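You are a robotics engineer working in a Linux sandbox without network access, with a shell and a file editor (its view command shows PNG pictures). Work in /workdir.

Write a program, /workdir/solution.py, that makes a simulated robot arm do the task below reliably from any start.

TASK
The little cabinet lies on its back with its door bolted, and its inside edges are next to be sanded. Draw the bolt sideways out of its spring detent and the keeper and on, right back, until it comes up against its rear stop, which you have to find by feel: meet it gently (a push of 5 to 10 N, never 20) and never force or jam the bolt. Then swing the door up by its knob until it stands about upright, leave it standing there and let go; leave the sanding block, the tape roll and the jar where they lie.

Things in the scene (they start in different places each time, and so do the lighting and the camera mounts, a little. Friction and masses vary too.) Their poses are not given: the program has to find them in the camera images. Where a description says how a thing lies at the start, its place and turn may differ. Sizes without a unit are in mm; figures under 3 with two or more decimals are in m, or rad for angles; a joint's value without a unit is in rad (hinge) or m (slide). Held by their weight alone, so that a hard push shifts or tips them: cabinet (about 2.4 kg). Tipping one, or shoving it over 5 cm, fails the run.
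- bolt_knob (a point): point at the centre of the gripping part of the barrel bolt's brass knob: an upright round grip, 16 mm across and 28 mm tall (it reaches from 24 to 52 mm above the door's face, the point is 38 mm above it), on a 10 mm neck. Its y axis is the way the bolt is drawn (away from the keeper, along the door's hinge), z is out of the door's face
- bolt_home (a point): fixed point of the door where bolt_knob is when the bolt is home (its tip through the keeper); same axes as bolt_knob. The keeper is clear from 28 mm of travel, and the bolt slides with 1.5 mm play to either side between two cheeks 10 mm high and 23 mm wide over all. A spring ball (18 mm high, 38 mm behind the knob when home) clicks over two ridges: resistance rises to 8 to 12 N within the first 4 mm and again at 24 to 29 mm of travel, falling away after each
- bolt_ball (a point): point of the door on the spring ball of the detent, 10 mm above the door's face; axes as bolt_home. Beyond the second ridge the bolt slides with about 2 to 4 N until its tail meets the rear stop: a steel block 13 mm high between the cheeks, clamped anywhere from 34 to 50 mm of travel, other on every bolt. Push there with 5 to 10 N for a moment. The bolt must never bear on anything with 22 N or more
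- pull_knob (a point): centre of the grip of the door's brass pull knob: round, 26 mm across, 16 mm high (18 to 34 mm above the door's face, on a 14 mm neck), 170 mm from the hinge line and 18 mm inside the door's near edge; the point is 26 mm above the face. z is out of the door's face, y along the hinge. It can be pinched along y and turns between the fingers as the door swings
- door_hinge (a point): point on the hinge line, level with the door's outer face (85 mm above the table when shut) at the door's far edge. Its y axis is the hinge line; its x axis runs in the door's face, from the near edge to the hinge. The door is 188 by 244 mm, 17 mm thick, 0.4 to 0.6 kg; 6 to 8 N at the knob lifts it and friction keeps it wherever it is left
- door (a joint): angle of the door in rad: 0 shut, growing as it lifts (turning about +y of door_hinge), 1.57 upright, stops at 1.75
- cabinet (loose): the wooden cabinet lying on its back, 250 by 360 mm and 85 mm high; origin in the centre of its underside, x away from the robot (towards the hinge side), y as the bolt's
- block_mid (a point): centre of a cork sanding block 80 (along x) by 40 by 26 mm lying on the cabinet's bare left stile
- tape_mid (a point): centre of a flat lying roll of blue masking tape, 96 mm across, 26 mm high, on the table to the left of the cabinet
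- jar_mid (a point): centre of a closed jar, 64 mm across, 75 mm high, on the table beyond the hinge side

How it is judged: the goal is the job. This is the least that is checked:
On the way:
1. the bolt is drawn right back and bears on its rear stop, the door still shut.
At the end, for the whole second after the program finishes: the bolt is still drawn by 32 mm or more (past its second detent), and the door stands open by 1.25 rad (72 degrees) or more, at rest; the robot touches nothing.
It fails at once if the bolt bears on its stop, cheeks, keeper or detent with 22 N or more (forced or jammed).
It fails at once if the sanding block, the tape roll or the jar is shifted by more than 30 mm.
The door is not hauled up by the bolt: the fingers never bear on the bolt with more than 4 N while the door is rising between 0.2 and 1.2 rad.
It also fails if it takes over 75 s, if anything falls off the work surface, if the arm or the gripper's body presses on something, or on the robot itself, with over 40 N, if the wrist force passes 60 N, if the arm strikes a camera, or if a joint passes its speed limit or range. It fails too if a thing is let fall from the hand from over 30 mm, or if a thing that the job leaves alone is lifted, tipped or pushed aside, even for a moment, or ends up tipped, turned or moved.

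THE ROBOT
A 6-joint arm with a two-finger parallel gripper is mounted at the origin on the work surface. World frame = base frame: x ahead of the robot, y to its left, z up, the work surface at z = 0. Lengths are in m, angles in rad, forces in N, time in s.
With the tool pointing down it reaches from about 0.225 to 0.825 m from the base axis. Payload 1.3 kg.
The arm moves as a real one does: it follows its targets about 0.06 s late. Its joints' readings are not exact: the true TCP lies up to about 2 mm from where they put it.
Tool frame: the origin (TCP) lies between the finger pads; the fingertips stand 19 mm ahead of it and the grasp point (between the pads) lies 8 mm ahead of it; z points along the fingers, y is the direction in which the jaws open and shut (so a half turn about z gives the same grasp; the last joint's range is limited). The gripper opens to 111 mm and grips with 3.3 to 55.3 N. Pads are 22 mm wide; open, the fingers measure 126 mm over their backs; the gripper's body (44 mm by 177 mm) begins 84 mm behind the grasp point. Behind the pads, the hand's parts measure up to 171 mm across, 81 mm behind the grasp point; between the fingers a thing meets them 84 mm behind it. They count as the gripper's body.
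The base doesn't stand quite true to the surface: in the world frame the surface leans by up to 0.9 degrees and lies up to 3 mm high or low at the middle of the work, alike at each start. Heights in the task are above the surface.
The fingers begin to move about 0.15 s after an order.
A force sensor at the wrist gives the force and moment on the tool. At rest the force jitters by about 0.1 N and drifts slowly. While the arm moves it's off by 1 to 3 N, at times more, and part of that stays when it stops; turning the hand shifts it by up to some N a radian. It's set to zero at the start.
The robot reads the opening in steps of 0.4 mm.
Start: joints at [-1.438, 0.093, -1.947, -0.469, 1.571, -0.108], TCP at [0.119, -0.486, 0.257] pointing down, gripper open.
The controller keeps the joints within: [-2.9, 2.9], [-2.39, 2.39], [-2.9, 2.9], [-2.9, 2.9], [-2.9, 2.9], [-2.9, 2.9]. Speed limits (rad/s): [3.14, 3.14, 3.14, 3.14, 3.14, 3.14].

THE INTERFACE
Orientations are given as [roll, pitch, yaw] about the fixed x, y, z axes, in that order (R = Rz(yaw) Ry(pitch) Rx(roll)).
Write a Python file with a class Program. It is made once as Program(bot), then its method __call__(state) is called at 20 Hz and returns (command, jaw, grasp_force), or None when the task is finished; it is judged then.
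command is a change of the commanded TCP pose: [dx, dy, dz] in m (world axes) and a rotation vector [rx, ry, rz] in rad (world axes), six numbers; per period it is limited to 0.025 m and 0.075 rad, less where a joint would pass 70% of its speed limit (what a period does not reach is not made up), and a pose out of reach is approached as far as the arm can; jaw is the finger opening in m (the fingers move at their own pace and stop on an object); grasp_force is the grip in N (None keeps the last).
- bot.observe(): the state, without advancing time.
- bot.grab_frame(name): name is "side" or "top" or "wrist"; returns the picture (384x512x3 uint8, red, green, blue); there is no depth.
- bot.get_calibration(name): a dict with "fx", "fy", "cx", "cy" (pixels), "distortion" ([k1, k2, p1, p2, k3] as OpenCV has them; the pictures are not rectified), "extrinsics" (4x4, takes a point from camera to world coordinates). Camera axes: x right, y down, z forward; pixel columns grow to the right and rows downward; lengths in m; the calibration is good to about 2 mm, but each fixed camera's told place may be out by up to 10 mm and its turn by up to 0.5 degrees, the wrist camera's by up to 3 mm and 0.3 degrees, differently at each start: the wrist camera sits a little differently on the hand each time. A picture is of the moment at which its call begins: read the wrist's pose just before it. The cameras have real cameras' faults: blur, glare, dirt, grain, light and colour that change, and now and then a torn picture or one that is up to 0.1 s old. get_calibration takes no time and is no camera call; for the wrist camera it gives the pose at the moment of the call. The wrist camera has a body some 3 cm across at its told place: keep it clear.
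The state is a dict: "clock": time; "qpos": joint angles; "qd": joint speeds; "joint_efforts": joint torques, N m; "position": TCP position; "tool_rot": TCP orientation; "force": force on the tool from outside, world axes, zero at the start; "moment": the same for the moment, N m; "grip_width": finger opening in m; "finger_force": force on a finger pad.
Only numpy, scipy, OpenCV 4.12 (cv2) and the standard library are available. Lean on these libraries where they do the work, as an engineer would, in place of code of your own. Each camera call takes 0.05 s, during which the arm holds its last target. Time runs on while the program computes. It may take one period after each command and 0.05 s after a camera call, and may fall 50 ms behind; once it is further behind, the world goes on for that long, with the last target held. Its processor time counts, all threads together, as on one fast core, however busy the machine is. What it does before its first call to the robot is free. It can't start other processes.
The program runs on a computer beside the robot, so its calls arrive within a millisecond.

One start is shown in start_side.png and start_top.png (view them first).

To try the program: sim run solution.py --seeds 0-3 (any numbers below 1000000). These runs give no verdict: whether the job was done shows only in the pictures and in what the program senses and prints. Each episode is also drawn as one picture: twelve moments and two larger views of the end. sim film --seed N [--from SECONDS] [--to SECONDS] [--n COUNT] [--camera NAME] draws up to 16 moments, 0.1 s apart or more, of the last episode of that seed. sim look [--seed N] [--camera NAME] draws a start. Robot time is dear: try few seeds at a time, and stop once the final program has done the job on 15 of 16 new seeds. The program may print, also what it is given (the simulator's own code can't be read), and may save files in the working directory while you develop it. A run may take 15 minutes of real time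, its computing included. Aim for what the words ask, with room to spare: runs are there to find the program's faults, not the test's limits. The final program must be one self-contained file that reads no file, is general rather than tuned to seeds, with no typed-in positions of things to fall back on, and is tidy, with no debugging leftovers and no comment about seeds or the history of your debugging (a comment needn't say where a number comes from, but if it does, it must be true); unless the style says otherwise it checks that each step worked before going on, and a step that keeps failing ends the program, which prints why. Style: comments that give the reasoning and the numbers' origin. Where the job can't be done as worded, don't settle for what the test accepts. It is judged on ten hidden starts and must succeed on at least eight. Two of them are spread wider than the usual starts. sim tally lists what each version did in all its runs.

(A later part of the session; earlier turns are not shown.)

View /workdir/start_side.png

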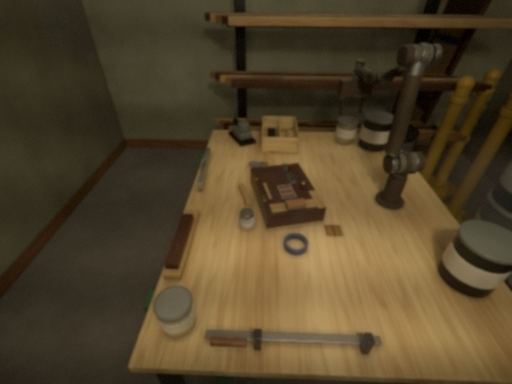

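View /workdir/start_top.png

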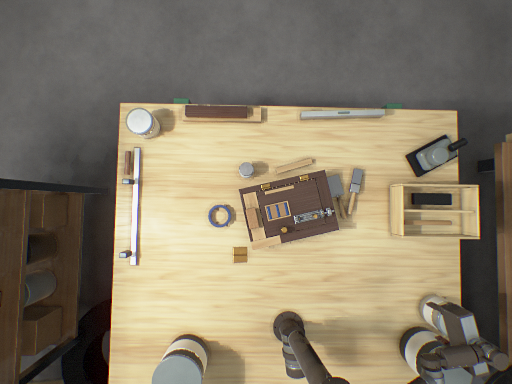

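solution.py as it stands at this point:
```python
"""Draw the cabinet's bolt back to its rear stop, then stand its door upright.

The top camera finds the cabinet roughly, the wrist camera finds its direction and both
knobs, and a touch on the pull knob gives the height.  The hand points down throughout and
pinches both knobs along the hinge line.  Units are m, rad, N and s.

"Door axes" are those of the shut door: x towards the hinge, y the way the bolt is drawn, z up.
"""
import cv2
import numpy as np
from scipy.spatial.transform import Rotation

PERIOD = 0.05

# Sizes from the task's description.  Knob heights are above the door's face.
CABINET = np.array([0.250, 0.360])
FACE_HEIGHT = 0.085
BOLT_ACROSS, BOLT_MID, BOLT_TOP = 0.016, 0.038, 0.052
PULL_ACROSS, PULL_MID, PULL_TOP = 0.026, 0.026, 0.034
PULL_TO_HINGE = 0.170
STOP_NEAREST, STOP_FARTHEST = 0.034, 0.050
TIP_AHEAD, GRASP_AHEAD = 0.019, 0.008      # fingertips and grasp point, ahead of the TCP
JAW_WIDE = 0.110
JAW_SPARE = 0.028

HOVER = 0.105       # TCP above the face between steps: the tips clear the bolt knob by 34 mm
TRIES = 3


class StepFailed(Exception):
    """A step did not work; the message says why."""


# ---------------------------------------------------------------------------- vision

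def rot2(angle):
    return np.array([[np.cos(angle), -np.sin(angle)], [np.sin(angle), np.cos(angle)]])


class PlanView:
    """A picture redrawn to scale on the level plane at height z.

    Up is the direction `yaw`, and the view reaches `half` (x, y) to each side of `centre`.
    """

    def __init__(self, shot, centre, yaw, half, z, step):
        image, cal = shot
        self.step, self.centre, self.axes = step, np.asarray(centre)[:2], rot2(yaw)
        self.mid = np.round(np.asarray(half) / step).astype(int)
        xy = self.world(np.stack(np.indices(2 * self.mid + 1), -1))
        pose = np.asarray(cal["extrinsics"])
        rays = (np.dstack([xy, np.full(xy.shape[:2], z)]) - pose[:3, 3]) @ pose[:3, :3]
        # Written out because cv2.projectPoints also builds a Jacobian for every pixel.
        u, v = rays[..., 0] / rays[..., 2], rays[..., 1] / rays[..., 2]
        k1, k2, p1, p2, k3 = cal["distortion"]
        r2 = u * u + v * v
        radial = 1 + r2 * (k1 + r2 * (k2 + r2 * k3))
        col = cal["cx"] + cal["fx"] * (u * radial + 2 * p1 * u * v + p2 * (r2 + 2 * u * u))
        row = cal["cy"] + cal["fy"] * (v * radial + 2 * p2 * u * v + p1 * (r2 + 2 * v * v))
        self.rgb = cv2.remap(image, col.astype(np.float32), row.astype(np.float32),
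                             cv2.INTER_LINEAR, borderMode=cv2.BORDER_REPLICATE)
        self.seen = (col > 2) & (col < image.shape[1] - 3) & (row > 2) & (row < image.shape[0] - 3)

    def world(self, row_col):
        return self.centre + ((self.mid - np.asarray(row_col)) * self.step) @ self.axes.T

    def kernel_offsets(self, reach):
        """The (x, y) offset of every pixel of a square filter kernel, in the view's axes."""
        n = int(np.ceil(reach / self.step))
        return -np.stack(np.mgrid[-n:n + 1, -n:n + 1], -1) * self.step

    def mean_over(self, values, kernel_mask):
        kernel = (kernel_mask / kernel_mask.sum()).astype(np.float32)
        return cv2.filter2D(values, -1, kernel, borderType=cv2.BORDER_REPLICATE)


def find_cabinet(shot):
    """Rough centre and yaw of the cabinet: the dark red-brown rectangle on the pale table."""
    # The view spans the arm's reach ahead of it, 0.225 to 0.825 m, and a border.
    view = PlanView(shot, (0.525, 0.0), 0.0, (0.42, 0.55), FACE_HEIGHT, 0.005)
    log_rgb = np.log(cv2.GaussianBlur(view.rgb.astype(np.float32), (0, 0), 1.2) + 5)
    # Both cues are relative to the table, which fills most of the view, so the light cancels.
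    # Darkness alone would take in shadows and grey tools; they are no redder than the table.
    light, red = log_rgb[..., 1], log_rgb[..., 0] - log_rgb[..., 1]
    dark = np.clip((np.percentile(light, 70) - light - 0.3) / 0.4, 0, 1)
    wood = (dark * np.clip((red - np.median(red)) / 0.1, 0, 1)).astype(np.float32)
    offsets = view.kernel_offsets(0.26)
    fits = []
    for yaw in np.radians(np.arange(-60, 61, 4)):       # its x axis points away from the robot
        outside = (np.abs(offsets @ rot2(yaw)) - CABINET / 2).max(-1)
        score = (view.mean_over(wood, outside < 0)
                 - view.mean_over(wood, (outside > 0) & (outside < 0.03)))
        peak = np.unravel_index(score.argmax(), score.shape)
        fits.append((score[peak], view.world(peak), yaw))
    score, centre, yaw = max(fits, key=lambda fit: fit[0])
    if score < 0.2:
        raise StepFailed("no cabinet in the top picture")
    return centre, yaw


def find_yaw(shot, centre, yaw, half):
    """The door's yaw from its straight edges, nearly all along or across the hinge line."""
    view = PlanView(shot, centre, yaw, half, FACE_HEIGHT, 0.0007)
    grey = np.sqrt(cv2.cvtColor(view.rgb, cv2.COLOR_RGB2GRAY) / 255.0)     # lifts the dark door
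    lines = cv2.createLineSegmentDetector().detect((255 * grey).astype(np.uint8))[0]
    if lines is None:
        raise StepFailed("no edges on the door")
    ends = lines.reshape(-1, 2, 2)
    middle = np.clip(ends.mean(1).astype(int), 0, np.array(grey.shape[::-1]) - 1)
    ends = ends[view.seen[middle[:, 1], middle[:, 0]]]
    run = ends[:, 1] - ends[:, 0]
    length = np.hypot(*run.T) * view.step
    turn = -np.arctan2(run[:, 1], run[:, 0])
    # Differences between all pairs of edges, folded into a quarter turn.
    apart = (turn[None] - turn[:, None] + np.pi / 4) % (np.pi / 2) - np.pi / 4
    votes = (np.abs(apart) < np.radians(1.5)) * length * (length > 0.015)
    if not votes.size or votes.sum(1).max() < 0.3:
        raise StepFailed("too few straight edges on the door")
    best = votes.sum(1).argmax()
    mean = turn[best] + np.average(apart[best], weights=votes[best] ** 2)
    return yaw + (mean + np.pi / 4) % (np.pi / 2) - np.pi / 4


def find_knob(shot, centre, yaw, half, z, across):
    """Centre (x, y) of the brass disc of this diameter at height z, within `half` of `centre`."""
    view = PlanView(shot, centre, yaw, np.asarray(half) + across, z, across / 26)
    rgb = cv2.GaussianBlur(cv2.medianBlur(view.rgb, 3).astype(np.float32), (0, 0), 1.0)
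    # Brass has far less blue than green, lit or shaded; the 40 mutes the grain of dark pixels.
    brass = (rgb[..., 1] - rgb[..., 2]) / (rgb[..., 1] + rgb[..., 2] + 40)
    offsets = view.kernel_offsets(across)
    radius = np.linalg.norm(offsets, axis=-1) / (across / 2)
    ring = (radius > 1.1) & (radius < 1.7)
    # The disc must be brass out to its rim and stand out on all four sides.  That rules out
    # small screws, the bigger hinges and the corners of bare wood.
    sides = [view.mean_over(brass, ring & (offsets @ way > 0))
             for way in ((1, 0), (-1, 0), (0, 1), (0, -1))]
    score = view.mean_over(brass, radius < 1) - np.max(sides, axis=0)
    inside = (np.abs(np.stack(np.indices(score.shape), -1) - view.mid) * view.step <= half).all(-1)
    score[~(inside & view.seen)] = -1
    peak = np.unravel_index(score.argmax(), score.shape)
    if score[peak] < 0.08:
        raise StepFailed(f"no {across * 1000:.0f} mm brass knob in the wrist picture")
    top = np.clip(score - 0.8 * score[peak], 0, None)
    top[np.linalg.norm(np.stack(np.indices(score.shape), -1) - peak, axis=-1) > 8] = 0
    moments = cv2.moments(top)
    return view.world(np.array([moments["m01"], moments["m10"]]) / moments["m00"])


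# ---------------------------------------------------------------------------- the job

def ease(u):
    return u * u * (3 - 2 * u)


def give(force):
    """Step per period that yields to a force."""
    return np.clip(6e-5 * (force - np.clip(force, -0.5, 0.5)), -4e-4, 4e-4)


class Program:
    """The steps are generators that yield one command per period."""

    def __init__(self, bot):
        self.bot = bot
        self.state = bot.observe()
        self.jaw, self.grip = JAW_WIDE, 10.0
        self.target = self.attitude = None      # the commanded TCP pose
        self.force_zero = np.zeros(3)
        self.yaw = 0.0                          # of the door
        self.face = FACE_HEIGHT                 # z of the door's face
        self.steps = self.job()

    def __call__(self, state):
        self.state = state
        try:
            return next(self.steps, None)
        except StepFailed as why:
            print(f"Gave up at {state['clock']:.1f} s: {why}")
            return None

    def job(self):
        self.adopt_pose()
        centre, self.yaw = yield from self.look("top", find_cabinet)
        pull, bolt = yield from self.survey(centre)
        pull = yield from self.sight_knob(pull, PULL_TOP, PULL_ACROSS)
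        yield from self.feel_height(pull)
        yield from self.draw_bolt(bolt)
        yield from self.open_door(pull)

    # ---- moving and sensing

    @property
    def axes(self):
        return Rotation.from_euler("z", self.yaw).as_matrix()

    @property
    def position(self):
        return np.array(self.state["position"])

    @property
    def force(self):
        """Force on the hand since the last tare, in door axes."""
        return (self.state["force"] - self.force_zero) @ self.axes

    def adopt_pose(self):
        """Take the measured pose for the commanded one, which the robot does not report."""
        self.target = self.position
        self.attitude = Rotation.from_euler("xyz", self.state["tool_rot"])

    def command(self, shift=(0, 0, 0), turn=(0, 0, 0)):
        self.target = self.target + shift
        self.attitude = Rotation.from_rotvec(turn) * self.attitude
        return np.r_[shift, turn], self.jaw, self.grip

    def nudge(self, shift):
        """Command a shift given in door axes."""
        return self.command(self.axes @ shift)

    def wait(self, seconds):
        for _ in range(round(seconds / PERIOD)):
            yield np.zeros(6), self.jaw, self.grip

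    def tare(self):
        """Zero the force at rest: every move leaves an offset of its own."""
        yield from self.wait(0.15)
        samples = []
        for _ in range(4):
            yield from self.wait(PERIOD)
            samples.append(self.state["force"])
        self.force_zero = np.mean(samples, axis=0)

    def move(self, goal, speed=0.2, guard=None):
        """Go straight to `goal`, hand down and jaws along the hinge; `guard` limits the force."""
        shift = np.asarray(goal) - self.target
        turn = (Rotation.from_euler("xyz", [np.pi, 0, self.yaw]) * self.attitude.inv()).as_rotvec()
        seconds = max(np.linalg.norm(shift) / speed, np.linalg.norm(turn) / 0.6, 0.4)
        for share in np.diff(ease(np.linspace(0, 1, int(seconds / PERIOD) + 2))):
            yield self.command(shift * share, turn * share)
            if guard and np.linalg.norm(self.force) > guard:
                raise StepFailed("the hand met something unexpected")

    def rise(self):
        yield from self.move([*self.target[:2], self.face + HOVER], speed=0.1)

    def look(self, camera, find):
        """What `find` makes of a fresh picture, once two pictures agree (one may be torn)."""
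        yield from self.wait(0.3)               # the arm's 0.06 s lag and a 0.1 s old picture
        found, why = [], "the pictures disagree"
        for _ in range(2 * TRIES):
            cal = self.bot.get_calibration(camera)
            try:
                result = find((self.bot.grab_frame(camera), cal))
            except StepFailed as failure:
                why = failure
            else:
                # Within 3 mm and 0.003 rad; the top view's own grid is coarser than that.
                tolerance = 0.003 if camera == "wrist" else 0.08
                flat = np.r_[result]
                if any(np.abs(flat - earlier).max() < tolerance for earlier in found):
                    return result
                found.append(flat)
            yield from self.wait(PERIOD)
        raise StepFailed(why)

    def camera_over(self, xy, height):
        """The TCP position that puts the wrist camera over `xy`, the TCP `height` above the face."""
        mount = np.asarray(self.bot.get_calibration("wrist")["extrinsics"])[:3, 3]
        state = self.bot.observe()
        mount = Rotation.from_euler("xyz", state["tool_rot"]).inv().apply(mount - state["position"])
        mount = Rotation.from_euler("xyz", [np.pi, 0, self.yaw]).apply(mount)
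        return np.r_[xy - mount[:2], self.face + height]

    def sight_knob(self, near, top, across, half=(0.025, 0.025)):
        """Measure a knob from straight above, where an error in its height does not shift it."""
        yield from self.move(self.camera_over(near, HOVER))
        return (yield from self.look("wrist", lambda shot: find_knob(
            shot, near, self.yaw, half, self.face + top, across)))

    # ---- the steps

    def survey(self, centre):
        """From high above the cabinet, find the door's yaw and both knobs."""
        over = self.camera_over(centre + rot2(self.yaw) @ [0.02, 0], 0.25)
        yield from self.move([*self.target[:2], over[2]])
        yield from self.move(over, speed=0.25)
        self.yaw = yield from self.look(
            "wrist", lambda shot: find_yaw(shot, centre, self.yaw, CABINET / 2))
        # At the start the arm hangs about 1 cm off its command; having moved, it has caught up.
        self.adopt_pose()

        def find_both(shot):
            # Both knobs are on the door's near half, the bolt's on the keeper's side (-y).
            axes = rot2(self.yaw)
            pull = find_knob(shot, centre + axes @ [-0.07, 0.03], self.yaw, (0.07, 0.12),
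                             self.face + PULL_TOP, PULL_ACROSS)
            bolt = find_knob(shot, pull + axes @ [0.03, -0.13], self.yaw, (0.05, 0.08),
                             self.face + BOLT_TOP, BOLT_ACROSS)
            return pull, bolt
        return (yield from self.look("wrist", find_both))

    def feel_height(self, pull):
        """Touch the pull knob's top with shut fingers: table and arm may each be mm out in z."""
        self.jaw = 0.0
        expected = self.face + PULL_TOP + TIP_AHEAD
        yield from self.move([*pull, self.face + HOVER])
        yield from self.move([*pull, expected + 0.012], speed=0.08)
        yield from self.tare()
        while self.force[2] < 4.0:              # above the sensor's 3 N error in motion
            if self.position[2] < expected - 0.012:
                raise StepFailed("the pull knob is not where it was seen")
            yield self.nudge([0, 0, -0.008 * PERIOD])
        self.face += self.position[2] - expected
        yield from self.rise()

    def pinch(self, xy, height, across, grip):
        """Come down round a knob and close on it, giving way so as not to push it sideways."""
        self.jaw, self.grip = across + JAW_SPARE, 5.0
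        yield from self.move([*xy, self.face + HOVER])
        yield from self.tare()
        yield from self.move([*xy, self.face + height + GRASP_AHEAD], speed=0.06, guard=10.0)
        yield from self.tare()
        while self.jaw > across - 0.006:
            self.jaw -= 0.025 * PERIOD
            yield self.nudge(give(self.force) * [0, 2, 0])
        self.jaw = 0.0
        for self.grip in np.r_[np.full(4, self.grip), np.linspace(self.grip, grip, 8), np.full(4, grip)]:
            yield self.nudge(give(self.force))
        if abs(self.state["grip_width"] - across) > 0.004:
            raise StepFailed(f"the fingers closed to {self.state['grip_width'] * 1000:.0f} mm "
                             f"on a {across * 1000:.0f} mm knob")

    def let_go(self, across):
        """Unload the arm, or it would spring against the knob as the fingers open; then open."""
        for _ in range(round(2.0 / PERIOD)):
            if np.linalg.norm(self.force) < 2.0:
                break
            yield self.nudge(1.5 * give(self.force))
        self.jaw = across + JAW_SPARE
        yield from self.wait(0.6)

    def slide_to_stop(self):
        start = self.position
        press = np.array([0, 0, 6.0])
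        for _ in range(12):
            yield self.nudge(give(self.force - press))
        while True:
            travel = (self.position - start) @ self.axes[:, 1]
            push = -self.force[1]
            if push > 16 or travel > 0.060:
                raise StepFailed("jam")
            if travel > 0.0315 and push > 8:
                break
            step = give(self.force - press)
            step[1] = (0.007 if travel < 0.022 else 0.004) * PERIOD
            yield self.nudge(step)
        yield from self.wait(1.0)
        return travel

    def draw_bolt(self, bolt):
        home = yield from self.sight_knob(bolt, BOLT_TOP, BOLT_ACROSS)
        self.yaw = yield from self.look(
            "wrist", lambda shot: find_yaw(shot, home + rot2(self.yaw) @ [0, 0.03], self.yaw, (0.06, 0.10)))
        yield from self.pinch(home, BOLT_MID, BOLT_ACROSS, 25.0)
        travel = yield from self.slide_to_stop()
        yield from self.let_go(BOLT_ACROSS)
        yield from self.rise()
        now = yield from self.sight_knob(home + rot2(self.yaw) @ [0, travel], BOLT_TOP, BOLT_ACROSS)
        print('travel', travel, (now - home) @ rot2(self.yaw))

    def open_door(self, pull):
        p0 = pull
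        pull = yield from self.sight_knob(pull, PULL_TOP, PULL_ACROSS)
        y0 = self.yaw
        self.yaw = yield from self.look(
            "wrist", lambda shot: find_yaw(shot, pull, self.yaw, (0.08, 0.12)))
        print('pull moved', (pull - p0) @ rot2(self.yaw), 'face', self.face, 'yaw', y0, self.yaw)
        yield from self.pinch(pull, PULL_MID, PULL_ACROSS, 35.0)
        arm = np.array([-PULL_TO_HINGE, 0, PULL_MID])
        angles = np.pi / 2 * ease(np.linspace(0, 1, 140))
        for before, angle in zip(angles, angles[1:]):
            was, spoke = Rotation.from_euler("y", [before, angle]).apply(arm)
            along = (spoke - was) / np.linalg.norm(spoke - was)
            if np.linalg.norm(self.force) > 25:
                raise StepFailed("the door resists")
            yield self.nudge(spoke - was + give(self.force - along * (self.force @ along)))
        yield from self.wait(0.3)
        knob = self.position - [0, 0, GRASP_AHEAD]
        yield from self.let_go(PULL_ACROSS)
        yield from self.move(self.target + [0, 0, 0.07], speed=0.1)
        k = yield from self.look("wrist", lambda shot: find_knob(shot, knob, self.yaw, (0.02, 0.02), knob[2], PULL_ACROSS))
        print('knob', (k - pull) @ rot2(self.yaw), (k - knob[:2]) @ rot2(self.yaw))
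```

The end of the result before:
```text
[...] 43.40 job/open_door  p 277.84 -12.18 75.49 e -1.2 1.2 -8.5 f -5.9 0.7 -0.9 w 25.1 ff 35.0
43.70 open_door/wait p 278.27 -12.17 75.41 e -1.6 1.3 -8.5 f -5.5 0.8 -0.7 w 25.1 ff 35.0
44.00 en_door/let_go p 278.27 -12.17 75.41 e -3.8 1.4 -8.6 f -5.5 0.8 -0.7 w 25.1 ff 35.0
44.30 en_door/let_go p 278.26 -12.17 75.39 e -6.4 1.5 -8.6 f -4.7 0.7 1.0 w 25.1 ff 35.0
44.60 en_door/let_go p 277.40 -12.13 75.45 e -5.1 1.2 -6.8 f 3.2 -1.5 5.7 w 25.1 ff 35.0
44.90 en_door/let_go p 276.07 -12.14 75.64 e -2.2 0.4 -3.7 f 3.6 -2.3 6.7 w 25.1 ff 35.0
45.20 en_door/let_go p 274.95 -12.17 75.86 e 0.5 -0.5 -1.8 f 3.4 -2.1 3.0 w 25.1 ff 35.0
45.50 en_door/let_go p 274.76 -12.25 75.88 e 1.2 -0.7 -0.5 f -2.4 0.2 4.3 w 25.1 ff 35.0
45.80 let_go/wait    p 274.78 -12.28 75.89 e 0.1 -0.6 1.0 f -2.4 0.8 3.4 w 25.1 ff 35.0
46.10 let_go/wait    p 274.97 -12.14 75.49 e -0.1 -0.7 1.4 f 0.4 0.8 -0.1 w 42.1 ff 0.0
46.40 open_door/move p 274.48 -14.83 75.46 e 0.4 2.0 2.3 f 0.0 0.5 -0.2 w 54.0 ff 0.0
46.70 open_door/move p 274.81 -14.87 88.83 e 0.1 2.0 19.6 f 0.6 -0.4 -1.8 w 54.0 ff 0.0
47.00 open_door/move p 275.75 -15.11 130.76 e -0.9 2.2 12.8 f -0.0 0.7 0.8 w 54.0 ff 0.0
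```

```bash
cd /workdir; python3 - <<'E'
s=open('solution.py').read()
s=s.replace('''JAW_WIDE = 0.110
JAW_SPARE = 0.028

HOVER = 0.105       # TCP above the face between steps: the tips clear the bolt knob by 34 mm
TRIES = 3
''','''JAW_WIDE = 0.110
UPRIGHT = np.pi / 2
SPOKE = np.array([-PULL_TO_HINGE, 0.0, PULL_MID])       # hinge line to pull knob, door shut

HOVER = 0.105       # TCP above the face between steps: the tips clear the bolt knob by 34 mm
JAW_SPARE = 0.028   # 14 mm each side of a knob, against 5 mm of camera and arm error
PAST_DETENT = 0.0315    # midway between the second ridge's end (29 mm) and the nearest stop
# The detent can drag the cabinet over the table.  Pressing down on the bolt adds to the
# cabinet's friction and keeps the door shut; 6 N is far from the 22 N the bolt may bear.
PRESS = np.array([0.0, 0.0, 6.0])
JAM = 16.0          # above the ridges' 12 N plus 3 N of sensor error, below the forbidden 20 N
TRIES = 3
LAST_RETRY = 60.0   # a later try could not finish within the 75 s allowed
''')
s=s.replace("STOP_NEAREST, STOP_FARTHEST = 0.034, 0.050\n","STOP_FARTHEST = 0.050\n")
a=s.index('def ease')
s=s[:a]+'''def ease(u):
    return u * u * (3 - 2 * u)


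def give(force):
    """Step per period that yields to a force, ignoring 0.5 N of jitter and drift.

    The arm measured from 1 N/mm (across its reach) to 10 N/mm (downwards); 0.06 mm per N
    takes off at most 60 % of the force in one period.
    """
    return np.clip(6e-5 * (force - np.clip(force, -0.5, 0.5)), -4e-4, 4e-4)


def spoke_at(angle):
    """From the hinge line to the pull knob's centre, in door axes, at this door angle."""
    return Rotation.from_euler("y", angle).apply(SPOKE)


class Program:
    """The steps are generators that yield one command per period."""

    def __init__(self, bot):
        self.bot = bot
        self.state = bot.observe()
        self.jaw, self.grip = JAW_WIDE, 10.0
        self.target = self.attitude = None      # the commanded TCP pose
        self.force_zero = np.zeros(3)
        self.yaw = 0.0                          # of the door
        self.face = FACE_HEIGHT                 # z of the door's face
        self.pull = self.bolt = None            # (x, y) of the knobs, door shut
        self.home_gap = None                    # between the knobs along y, bolt home
        self.angle = 0.0                        # of the door
        self.steps = self.job()

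    def __call__(self, state):
        self.state = state
        try:
            return next(self.steps, None)
        except StepFailed as why:
            print(f"Gave up at {state['clock']:.1f} s: {why}")
            return None

    def job(self):
        self.adopt_pose()
        yield from self.attempt(self.survey)
        yield from self.attempt(self.measure)
        yield from self.attempt(self.draw_bolt)
        yield from self.attempt(self.open_door)

    def attempt(self, step):
        """Run a step; after a failure get the hand clear and try again while there is time."""
        for tries_left in reversed(range(TRIES)):
            try:
                return (yield from step())
            except StepFailed as why:
                print(f"{step.__name__} failed at {self.state['clock']:.1f} s: {why}")
                yield from self.let_go()
                if not tries_left or self.state["clock"] > LAST_RETRY:
                    raise

    # ---- moving and sensing

    @property
    def axes(self):
        return Rotation.from_euler("z", self.yaw).as_matrix()

    @property
    def hand_down(self):
        """Fingers down, jaws along the hinge, wrist camera on the hinge's side."""
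        return Rotation.from_euler("xyz", [np.pi, 0, self.yaw])

    @property
    def position(self):
        return np.array(self.state["position"])

    @property
    def force(self):
        """Force on the hand since the last tare, in door axes."""
        return (self.state["force"] - self.force_zero) @ self.axes

    @property
    def hover(self):
        """A TCP height that clears the door; it goes up with the pull knob."""
        return self.face + HOVER + spoke_at(self.angle)[2] - PULL_MID

    @property
    def knob_gap(self):
        return (self.pull - self.bolt) @ self.axes[:2, 1]

    def adopt_pose(self):
        """Take the measured pose for the commanded one, which the robot does not report."""
        self.target = self.position
        self.attitude = Rotation.from_euler("xyz", self.state["tool_rot"])

    def command(self, shift, turn=(0, 0, 0)):
        self.target = self.target + shift
        self.attitude = Rotation.from_rotvec(turn) * self.attitude
        return np.r_[shift, turn], self.jaw, self.grip

    def nudge(self, shift):
        """Command a shift given in door axes."""
        return self.command(self.axes @ shift)

    def wait(self, seconds):
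        for _ in range(round(seconds / PERIOD)):
            yield np.zeros(6), self.jaw, self.grip

    def tare(self):
        """Come to rest and zero the force: every move leaves an offset of its own."""
        yield from self.wait(0.15)
        samples = []
        for _ in range(4):
            yield from self.wait(PERIOD)
            samples.append(self.state["force"])
        self.force_zero = np.mean(samples, axis=0)

    def move(self, goal, speed=0.2, guard=None):
        """Go straight to `goal` with the hand down; `guard` is the most force to put up with.

        Easing peaks at 1.5 times the mean speed: 19 mm and 0.045 rad a period at most, within
        the controller's 25 mm and 0.075 rad, so no part of a command is dropped.
        """
        shift = np.asarray(goal) - self.target
        turn = (self.hand_down * self.attitude.inv()).as_rotvec()
        seconds = max(np.linalg.norm(shift) / speed, np.linalg.norm(turn) / 0.6, 0.4)
        for share in np.diff(ease(np.linspace(0, 1, int(seconds / PERIOD) + 2))):
            yield self.command(shift * share, turn * share)
            if guard and np.linalg.norm(self.force) > guard:
                raise StepFailed("the hand met something on its way down")

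    def rise(self):
        yield from self.move([*self.target[:2], max(self.hover, self.target[2])], speed=0.1)

    def look(self, camera, find, tolerance=0.003):
        """What `find` makes of a fresh picture, once two agree (one may be torn or stale)."""
        yield from self.wait(0.3)               # the arm's 0.06 s lag and a 0.1 s old picture
        found, why = [], f"the {camera} pictures disagree"
        for _ in range(2 * TRIES):
            cal = self.bot.get_calibration(camera)
            try:
                result = find((self.bot.grab_frame(camera), cal))
            except StepFailed as failure:
                why = failure
            else:
                numbers = np.r_[result]
                if any(np.abs(numbers - earlier).max() < tolerance for earlier in found):
                    return result
                found.append(numbers)
            yield from self.wait(PERIOD)
        raise StepFailed(why)

    def camera_over(self, xy, z):
        """The TCP position at height z that puts the wrist camera over `xy`."""
        state = self.bot.observe()
        mount = np.asarray(self.bot.get_calibration("wrist")["extrinsics"])[:3, 3] - state["position"]
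        turn = self.hand_down * Rotation.from_euler("xyz", state["tool_rot"]).inv()
        return np.r_[xy - turn.apply(mount)[:2], z]

    def sight_knob(self, near, z, across):
        """Measure a knob from straight above, where an error in its height does not shift it."""
        yield from self.move(self.camera_over(near, self.hover))
        return (yield from self.look("wrist", lambda shot: find_knob(
            shot, near, self.yaw, (0.025, 0.025), z, across)))

    def sight_pull(self):
        self.pull = yield from self.sight_knob(self.pull, self.face + PULL_TOP, PULL_ACROSS)

    def sight_bolt(self):
        self.bolt = yield from self.sight_knob(self.bolt, self.face + BOLT_TOP, BOLT_ACROSS)

    def sight_yaw(self, centre, half):
        # 0.01 rad is 0.5 mm over the bolt's travel, a third of its play.
        self.yaw = yield from self.look(
            "wrist", lambda shot: find_yaw(shot, centre, self.yaw, half), tolerance=0.01)

    # ---- holding a knob

    def pinch(self, xy, z, across, grip):
        """Come down round a knob and close on it, giving way so as not to push it sideways."""
        self.jaw, self.grip = across + JAW_SPARE, 5.0
        yield from self.move([*xy, self.hover])
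        yield from self.tare()
        yield from self.move([*xy, z + GRASP_AHEAD], speed=0.06, guard=10.0)
        yield from self.tare()
        # Close slowly and weakly: the finger that touches first steers the hand to the middle.
        while self.jaw > across - 0.006:
            self.jaw -= 0.025 * PERIOD
            yield self.nudge(give(self.force) * [0, 2, 0])
        self.jaw = 0.0
        for squeeze in np.interp(np.arange(16), [4, 12], [self.grip, grip]):
            self.grip = squeeze
            yield self.nudge(give(self.force))
        self.check_hold(across)

    def check_hold(self, across):
        # The necks are 6 and 12 mm thinner than the grips, and the pads sink in 1 to 3 mm.
        width = self.state["grip_width"]
        if abs(width - across) > 0.005:
            raise StepFailed(f"the fingers are {width * 1000:.0f} mm apart "
                             f"on a {across * 1000:.0f} mm knob")

    def let_go(self):
        """Open and lift clear.  The push along the jaws is taken off first, or the sprung arm
        would follow the knob with a finger."""
        if self.jaw == 0.0:
            for _ in range(round(1.5 / PERIOD)):
                if abs(self.force[1]) < 2.5:
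                    break
                yield self.nudge(give(self.force) * [0, 1.5, 0])
            self.jaw = max(self.state["grip_width"], BOLT_ACROSS) + JAW_SPARE
            yield from self.wait(0.6)
        yield from self.rise()

    # ---- the steps

    def survey(self):
        """Find the cabinet, then from high above it the door's yaw and both knobs."""
        # The tolerance allows for one step of find_cabinet's 4 degree grid.
        centre, self.yaw = yield from self.look("top", find_cabinet, tolerance=0.08)
        # With the TCP 0.25 m above the face the wrist camera takes in the cabinet's whole width.
        over = self.camera_over(centre + rot2(self.yaw) @ [0.02, 0], self.face + 0.25)
        yield from self.move([*self.target[:2], over[2]])
        yield from self.move(over, speed=0.25)
        yield from self.sight_yaw(centre, CABINET / 2)
        # At the start the arm hangs about 1 cm off its command; having moved, it has caught up.
        self.adopt_pose()

        def find_both(shot):
            # Wide search windows, laid out from the pictures: both knobs are on the door's near
            # half, away from the brass hinges, and the bolt's is on the keeper's side (-y).
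            axes = rot2(self.yaw)
            pull = find_knob(shot, centre + axes @ [-0.07, 0.03], self.yaw, (0.07, 0.12),
                             self.face + PULL_TOP, PULL_ACROSS)
            bolt = find_knob(shot, pull + axes @ [0.03, -0.13], self.yaw, (0.05, 0.08),
                             self.face + BOLT_TOP, BOLT_ACROSS)
            return pull, bolt
        self.pull, self.bolt = yield from self.look("wrist", find_both)

    def measure(self):
        """Sight both knobs closely, and touch the pull knob's top for the height of the face:
        table and arm together may be some 7 mm out in z, nearly half that knob's grip."""
        yield from self.sight_pull()
        self.jaw = 0.0
        expected = self.face + PULL_TOP + TIP_AHEAD
        yield from self.move([*self.pull, self.hover])
        yield from self.move([*self.pull, expected + 0.014], speed=0.08)
        yield from self.tare()
        while self.force[2] < 4.0:              # above the sensor's 3 N error in motion
            if self.target[2] < expected - 0.014:
                raise StepFailed("the pull knob is not where it was seen")
            yield self.nudge([0, 0, -0.008 * PERIOD])
        height = self.position[2]
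        yield from self.wait(0.15)
        if self.force[2] < 2.0:
            raise StepFailed("the touch on the pull knob did not last")
        self.face += height - expected
        yield from self.rise()
        yield from self.sight_bolt()
        yield from self.sight_yaw((self.pull + self.bolt) / 2, (0.08, 0.14))
        self.home_gap = self.knob_gap

    def draw_bolt(self):
        """Draw the bolt to its stop, and see that it has moved on the door.  The hand's own
        travel cannot show that: it would be the same if the cabinet had slid instead."""
        if self.bolt_touched:
            yield from self.sight_bolt()
        self.bolt_touched = True
        # The pads push the knob, so the grip only has to exceed the push.
        yield from self.pinch(self.bolt, self.face + BOLT_MID, BOLT_ACROSS, grip=25.0)
        push = yield from self.slide_to_stop(self.home_gap - self.knob_gap)
        yield from self.let_go()
        yield from self.sight_bolt()
        yield from self.sight_pull()
        drawn = self.home_gap - self.knob_gap
        if drawn < PAST_DETENT:
            raise StepFailed(f"the bolt is drawn only {drawn * 1000:.0f} mm")
        print(f"Bolt drawn {drawn * 1000:.1f} mm, pushed on its stop with {push:.1f} N")

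    def slide_to_stop(self, drawn):
        """Slide the held bolt, already `drawn` so far, until it bears on its stop for 0.8 s.

        Sideways the hand follows the cheeks by force.  Returns the push on the stop.
        """
        start = self.position
        for _ in range(round(0.6 / PERIOD)):
            yield self.nudge(give(self.force - PRESS))
        sliding, held = [3.0], []               # 3 N: the middle of the task's 2 to 4 N
        for _ in range(round(20.0 / PERIOD)):
            travel = drawn + (self.position - start) @ self.axes[:, 1]
            push = -self.force[1]
            self.bolt = self.position[:2]
            self.check_hold(BOLT_ACROSS)
            if np.linalg.norm(self.force - PRESS) > JAM:
                raise StepFailed(f"the bolt sticks at {travel * 1000:.0f} mm")
            if travel > STOP_FARTHEST + 0.010:
                break
            if 0.010 < travel < 0.022:          # free of both ridges
                sliding.append(push)
            # 5.3 N on top of the sliding friction puts over 5 N on the stop itself and keeps the
            # whole push under 10 N.  Once that is reached, a sag of 1 N still counts as holding.
            enough = np.clip(np.median(sliding) + 5.3, 7.5, 9.0) - (1.0 if held else 0.0)
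            step = give(self.force - PRESS)
            if travel > PAST_DETENT and push > enough:
                held.append(push)
                if len(held) * PERIOD >= 0.8:
                    return np.mean(held)
                step[:] = 0.0
            else:
                held.clear()
                # Slower from the second ridge on: at 4 mm/s the push rises about 0.3 N a period.
                step[1] = (0.007 if travel < 0.022 else 0.004) * PERIOD
            yield self.nudge(step)
        raise StepFailed("the bolt's rear stop was not felt")

    def open_door(self):
        """Carry the pull knob round the hinge; the hand stays upright and the knob turns in it."""
        hinge = np.r_[self.pull, self.face + PULL_MID] - self.axes @ SPOKE
        knob = hinge + self.axes @ spoke_at(self.angle)
        if self.angle:                          # a second try, with the door left ajar
            knob[:2] = yield from self.sight_knob(knob[:2], knob[2], PULL_ACROSS)
        else:
            yield from self.sight_yaw(self.pull, (0.08, 0.12))
        # Only friction carries the 6 to 8 N lift, while the knob twists: grip firmly.
        yield from self.pinch(knob[:2], knob[2], PULL_ACROSS, grip=35.0)
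        hinge_of_hand = self.position - self.axes @ spoke_at(self.angle)
        periods = max(round(4.5 * (UPRIGHT - self.angle) / PERIOD), 2)      # 4.5 s a radian
        angles = self.angle + (UPRIGHT - self.angle) * ease(np.linspace(0, 1, periods))
        for step in np.diff(spoke_at(angles), axis=0):
            # Drive along the arc and give way across it, so the cabinet is not dragged about.
            along = step / max(np.linalg.norm(step), 1e-9)
            yield self.nudge(step + give(self.force - along * (self.force @ along)))
            self.check_hold(PULL_ACROSS)
            x, _, z = (self.position - hinge_of_hand) @ self.axes
            self.angle = np.arctan2(z, -x) - np.arctan2(PULL_MID, PULL_TO_HINGE)
            if np.linalg.norm(self.force) > 20.0:       # over twice the lift it should need
                raise StepFailed(f"the door resists at {self.angle:.2f} rad")
        yield from self.wait(0.3)
        yield from self.let_go()
        # Near upright the knob moves almost level, so its place seen from above gives the angle.
        knob = hinge + self.axes @ spoke_at(UPRIGHT)
        seen = yield from self.sight_knob(knob[:2], knob[2], PULL_ACROSS)
        self.angle = UPRIGHT + (seen - knob[:2]) @ self.axes[:2, 0] / PULL_TO_HINGE
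        if self.angle < UPRIGHT - 0.12:
            raise StepFailed(f"the door stands at only {self.angle:.2f} rad")
        print(f"Door left standing at {np.degrees(self.angle):.0f} degrees")
'''
s=s.replace('''        self.angle = 0.0                        # of the door
''','''        self.bolt_touched = False
        self.angle = 0.0                        # of the door
''')
open('solution.py','w').write(s)
E
cat > summ.py <<'E'
import pickle,glob,sys,numpy as np
from solution import rot2
for f in sorted(glob.glob('data/r_*'))[-int(sys.argv[1]):]:
    d=pickle.load(open(f,'rb'));L=d['log']
    def ph(n): return [l for l in L if l['names'] and l['names'][-1]==n]
    s=ph('slide_to_stop');o=ph('open_door');p=ph('pinch')
    print(f,'T %.1f face %.1f yaw %.0f'%(L[-1]['clock'],L[-1]['face']*1e3,np.degrees(L[-1]['yaw'])))
    if s:
        F=np.array([l['f'] for l in s]);P=np.array([l['position'] for l in s])[:,:2];t=(P-P[0])@rot2(s[0]['yaw'])*1e3
        r1=t[:,1]<15;r2=(t[:,1]>15)&(t[:,1]<31.5)
        print('  ridge1 %.1f@%.1f ridge2 %.1f@%.1f end %.1f max %.1f @%.1f dx %.1f |fx| %.1f fz %.1f..%.1f vmax %.0f'%(-F[r1,1].min(),t[r1,1][F[r1,1].argmin()],-F[r2,1].min(),t[r2,1][F[r2,1].argmin()],-F[-1,1],-F[t[:,1]>31.5,1].min(),t[-1,1],t[-1,0],abs(F[:,0]).max(),F[12:,2].min(),F[:,2].max(),np.diff(t[:,1]).max()*20))
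    if o:
        F=np.array([l['f'] for l in o]);print('  door Fmax %.1f fy %.1f w %.1f  pinchF %.1f'%(np.linalg.norm(F,axis=1).max(),abs(F[:,1]).max(),o[-1]['grip_width']*1e3,max(np.linalg.norm(l['f']) for l in p)), 'dP',np.round((o[-1]['position']-o[0]['position'])[:2]@rot2(o[0]['yaw'])*1e3,1),round((o[-1]['position']-o[0]['position'])[2]*1e3,1))
    k=[c for c in d['calls'] if c[0]=='find_knob' and c[3] is not None and c[2][4]==.026 and c[2][3]<.13]
    y=[c[3] for c in d['calls'] if c[0]=='find_yaw' and c[3] is not None]
    print('  pull',np.round(k[-1][3],3),'shift',np.round((k[-1][3]-k[3][3])*1e3,1) if len(k)>3 else '', 'yaws',np.round(np.degrees(y[1::2]),1))
E
cat solution.py dbg_tail.py > dbg.py; sim run dbg.py --seeds 2-5; python3 summ.py 4
```

```text
seed 2: ran (51.36 s, 0.21 s of it while the program computed)
  peaks (forces smoothed over 0.04 s; joint_speed as a share of its limit): {'wrist_N': 14.29, 'joint_speed': 0.31}
  printed:
    Bolt drawn 45.3 mm, pushed on its stop with 7.6 N
      miss find_knob no 26 mm brass knob in the wrist picture
      miss find_knob no 26 mm brass knob in the wrist picture
      miss find_knob no 26 mm brass knob in the wrist picture
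      miss find_knob no 26 mm brass knob in the wrist picture
      miss find_knob no 26 mm brass knob in the wrist picture
      miss find_knob no 26 mm brass knob in the wrist picture
    open_door failed at 46.0 s: no 26 mm brass knob in the wrist picture
      miss find_knob no 26 mm brass knob in the wrist picture
      miss find_knob no 26 mm brass knob in the wrist picture
      miss find_knob no 26 mm brass knob in the wrist picture
      miss find_knob no 26 mm brass knob in the wrist picture
      miss find_knob no 26 mm brass knob in the wrist picture
      miss find_knob no 26 mm brass knob in the wrist picture
    open_door failed at 47.8 s: no 26 mm brass knob in the wrist picture
      miss find_knob no 26 mm brass knob in the wrist picture
      miss find_knob no 26 mm brass knob in the wrist picture
      miss find_knob no 26 mm brass knob in the wrist picture
      miss find_knob no 26 mm brass knob in the wrist picture
      miss find_knob no 26 mm brass knob in the wrist picture
      miss find_knob no 26 mm brass knob in the wrist picture
    open_door failed at 49.6 s: no 26 mm brass knob in the wrist picture
    Gave up at 50.1 s: no 26 mm brass knob in the wrist picture
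    data/r_179922354527.pkl
seed 3: ran (47.95 s, 0.25 s of it while the program computed)
  peaks (forces smoothed over 0.04 s; joint_speed as a share of its limit): {'wrist_N': 13.83, 'joint_speed': 0.31}
  printed:
    Bolt drawn 44.8 mm, pushed on its stop with 7.8 N
    Door left standing at 90 degrees
    data/r_179922353897.pkl
seed 4: ran (53.58 s, 0.23 s of it while the program computed)
  peaks (forces smoothed over 0.04 s; joint_speed as a share of its limit): {'wrist_N': 14.23, 'joint_speed': 0.34}
  printed:
    Bolt drawn 49.1 mm, pushed on its stop with 7.5 N
      miss find_knob no 26 mm brass knob in the wrist picture
      miss find_knob no 26 mm brass knob in the wrist picture
      miss find_knob no 26 mm brass knob in the wrist picture
      miss find_knob no 26 mm brass knob in the wrist picture
      miss find_knob no 26 mm brass knob in the wrist picture
      miss find_knob no 26 mm brass knob in the wrist picture
    open_door failed at 48.2 s: no 26 mm brass knob in the wrist picture
      miss find_knob no 26 mm brass knob in the wrist picture
      miss find_knob no 26 mm brass knob in the wrist picture
      miss find_knob no 26 mm brass knob in the wrist picture
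      miss find_knob no 26 mm brass knob in the wrist picture
      miss find_knob no 26 mm brass knob in the wrist picture
      miss find_knob no 26 mm brass knob in the wrist picture
    open_door failed at 50.0 s: no 26 mm brass knob in the wrist picture
      miss find_knob no 26 mm brass knob in the wrist picture
      miss find_knob no 26 mm brass knob in the wrist picture
      miss find_knob no 26 mm brass knob in the wrist picture
      miss find_knob no 26 mm brass knob in the wrist picture
      miss find_knob no 26 mm brass knob in the wrist picture
      miss find_knob no 26 mm brass knob in the wrist picture
    open_door failed at 51.8 s: no 26 mm brass knob in the wrist picture
    Gave up at 52.3 s: no 26 mm brass knob in the wrist picture
    data/r_179922354597.pkl
seed 5: ran (52.28 s, 0.42 s of it while the program computed)
  peaks (forces smoothed over 0.04 s; joint_speed as a share of its limit): {'wrist_N': 14.34, 'joint_speed': 0.38}
  printed:
      miss find_knob no 16 mm brass knob in the wrist picture
      miss find_knob no 16 mm brass knob in the wrist picture
      miss find_knob no 16 mm brass knob in the wrist picture
      miss find_knob no 16 mm brass knob in the wrist picture
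      miss find_knob no 16 mm brass knob in the wrist picture
      miss find_knob no 16 mm brass knob in the wrist picture
    survey failed at 6.7 s: no 16 mm brass knob in the wrist picture
    Bolt drawn 39.8 mm, pushed on its stop with 7.7 N
    Door left standing at 91 degrees
    data/r_179922354345.pkl
seed 2 drawn, picture: /workdir/pics/film_8_2.png
seed 3 drawn, picture: /workdir/pics/film_8_3.png
seed 4 drawn, picture: /workdir/pics/film_8_4.png
seed 5 drawn, picture: /workdir/pics/film_8_5.png
4 run
data/r_179922353897.pkl T 46.6 face 90.0 yaw 2
  ridge1 5.3@2.4 ridge2 4.9@26.1 end 7.8 max 7.9 @45.0 dx 0.9 |fx| 4.4 fz 1.2..8.6 vmax 93
  door Fmax 14.2 fy 3.0 w 25.1  pinchF 1.2 dP [ 2.02e+02 -1.00e-01] 148.0
  pull [0.488 0.028] shift [ 0.1 -0. ] yaws [2.1 2.2 2.2]
data/r_179922354345.pkl T 50.9 face 88.7 yaw -13
  ridge1 6.1@2.7 ridge2 5.3@26.6 end 7.6 max 7.8 @40.4 dx 0.0 |fx| 1.2 fz 4.7..8.0 vmax 57
  door Fmax 14.6 fy 4.9 w 25.1  pinchF 1.3 dP [203.8   1.5] 147.1
  pull [0.449 0.188] shift [-64.7  30.4] yaws [-12.8 -12.8 -12.9 -12.9]
data/r_179922354527.pkl T 50.1 face 89.6 yaw -15
  ridge1 5.5@2.7 ridge2 6.5@26.3 end 7.7 max 7.7 @45.2 dx -0.4 |fx| 4.1 fz -1.3..10.1 vmax 54
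  door Fmax 14.4 fy 2.3 w 25.1  pinchF 3.7 dP [200.4   3. ] 146.9
  pull [0.448 0.02 ] shift [ 0.  -0.2] yaws [-14.8 -14.8 -14.8]
data/r_179922354597.pkl T 52.3 face 89.8 yaw -15
  ridge1 5.7@2.5 ridge2 5.4@26.5 end 7.5 max 7.6 @49.3 dx -0.5 |fx| 1.5 fz 4.2..8.0 vmax 50
  door Fmax 14.1 fy 3.7 w 25.1  pinchF 0.7 dP [202.8   2.1] 147.1
  pull [0.516 0.136] shift [-0.1 -0. ] yaws [-14.9 -14.9 -15.2]
```

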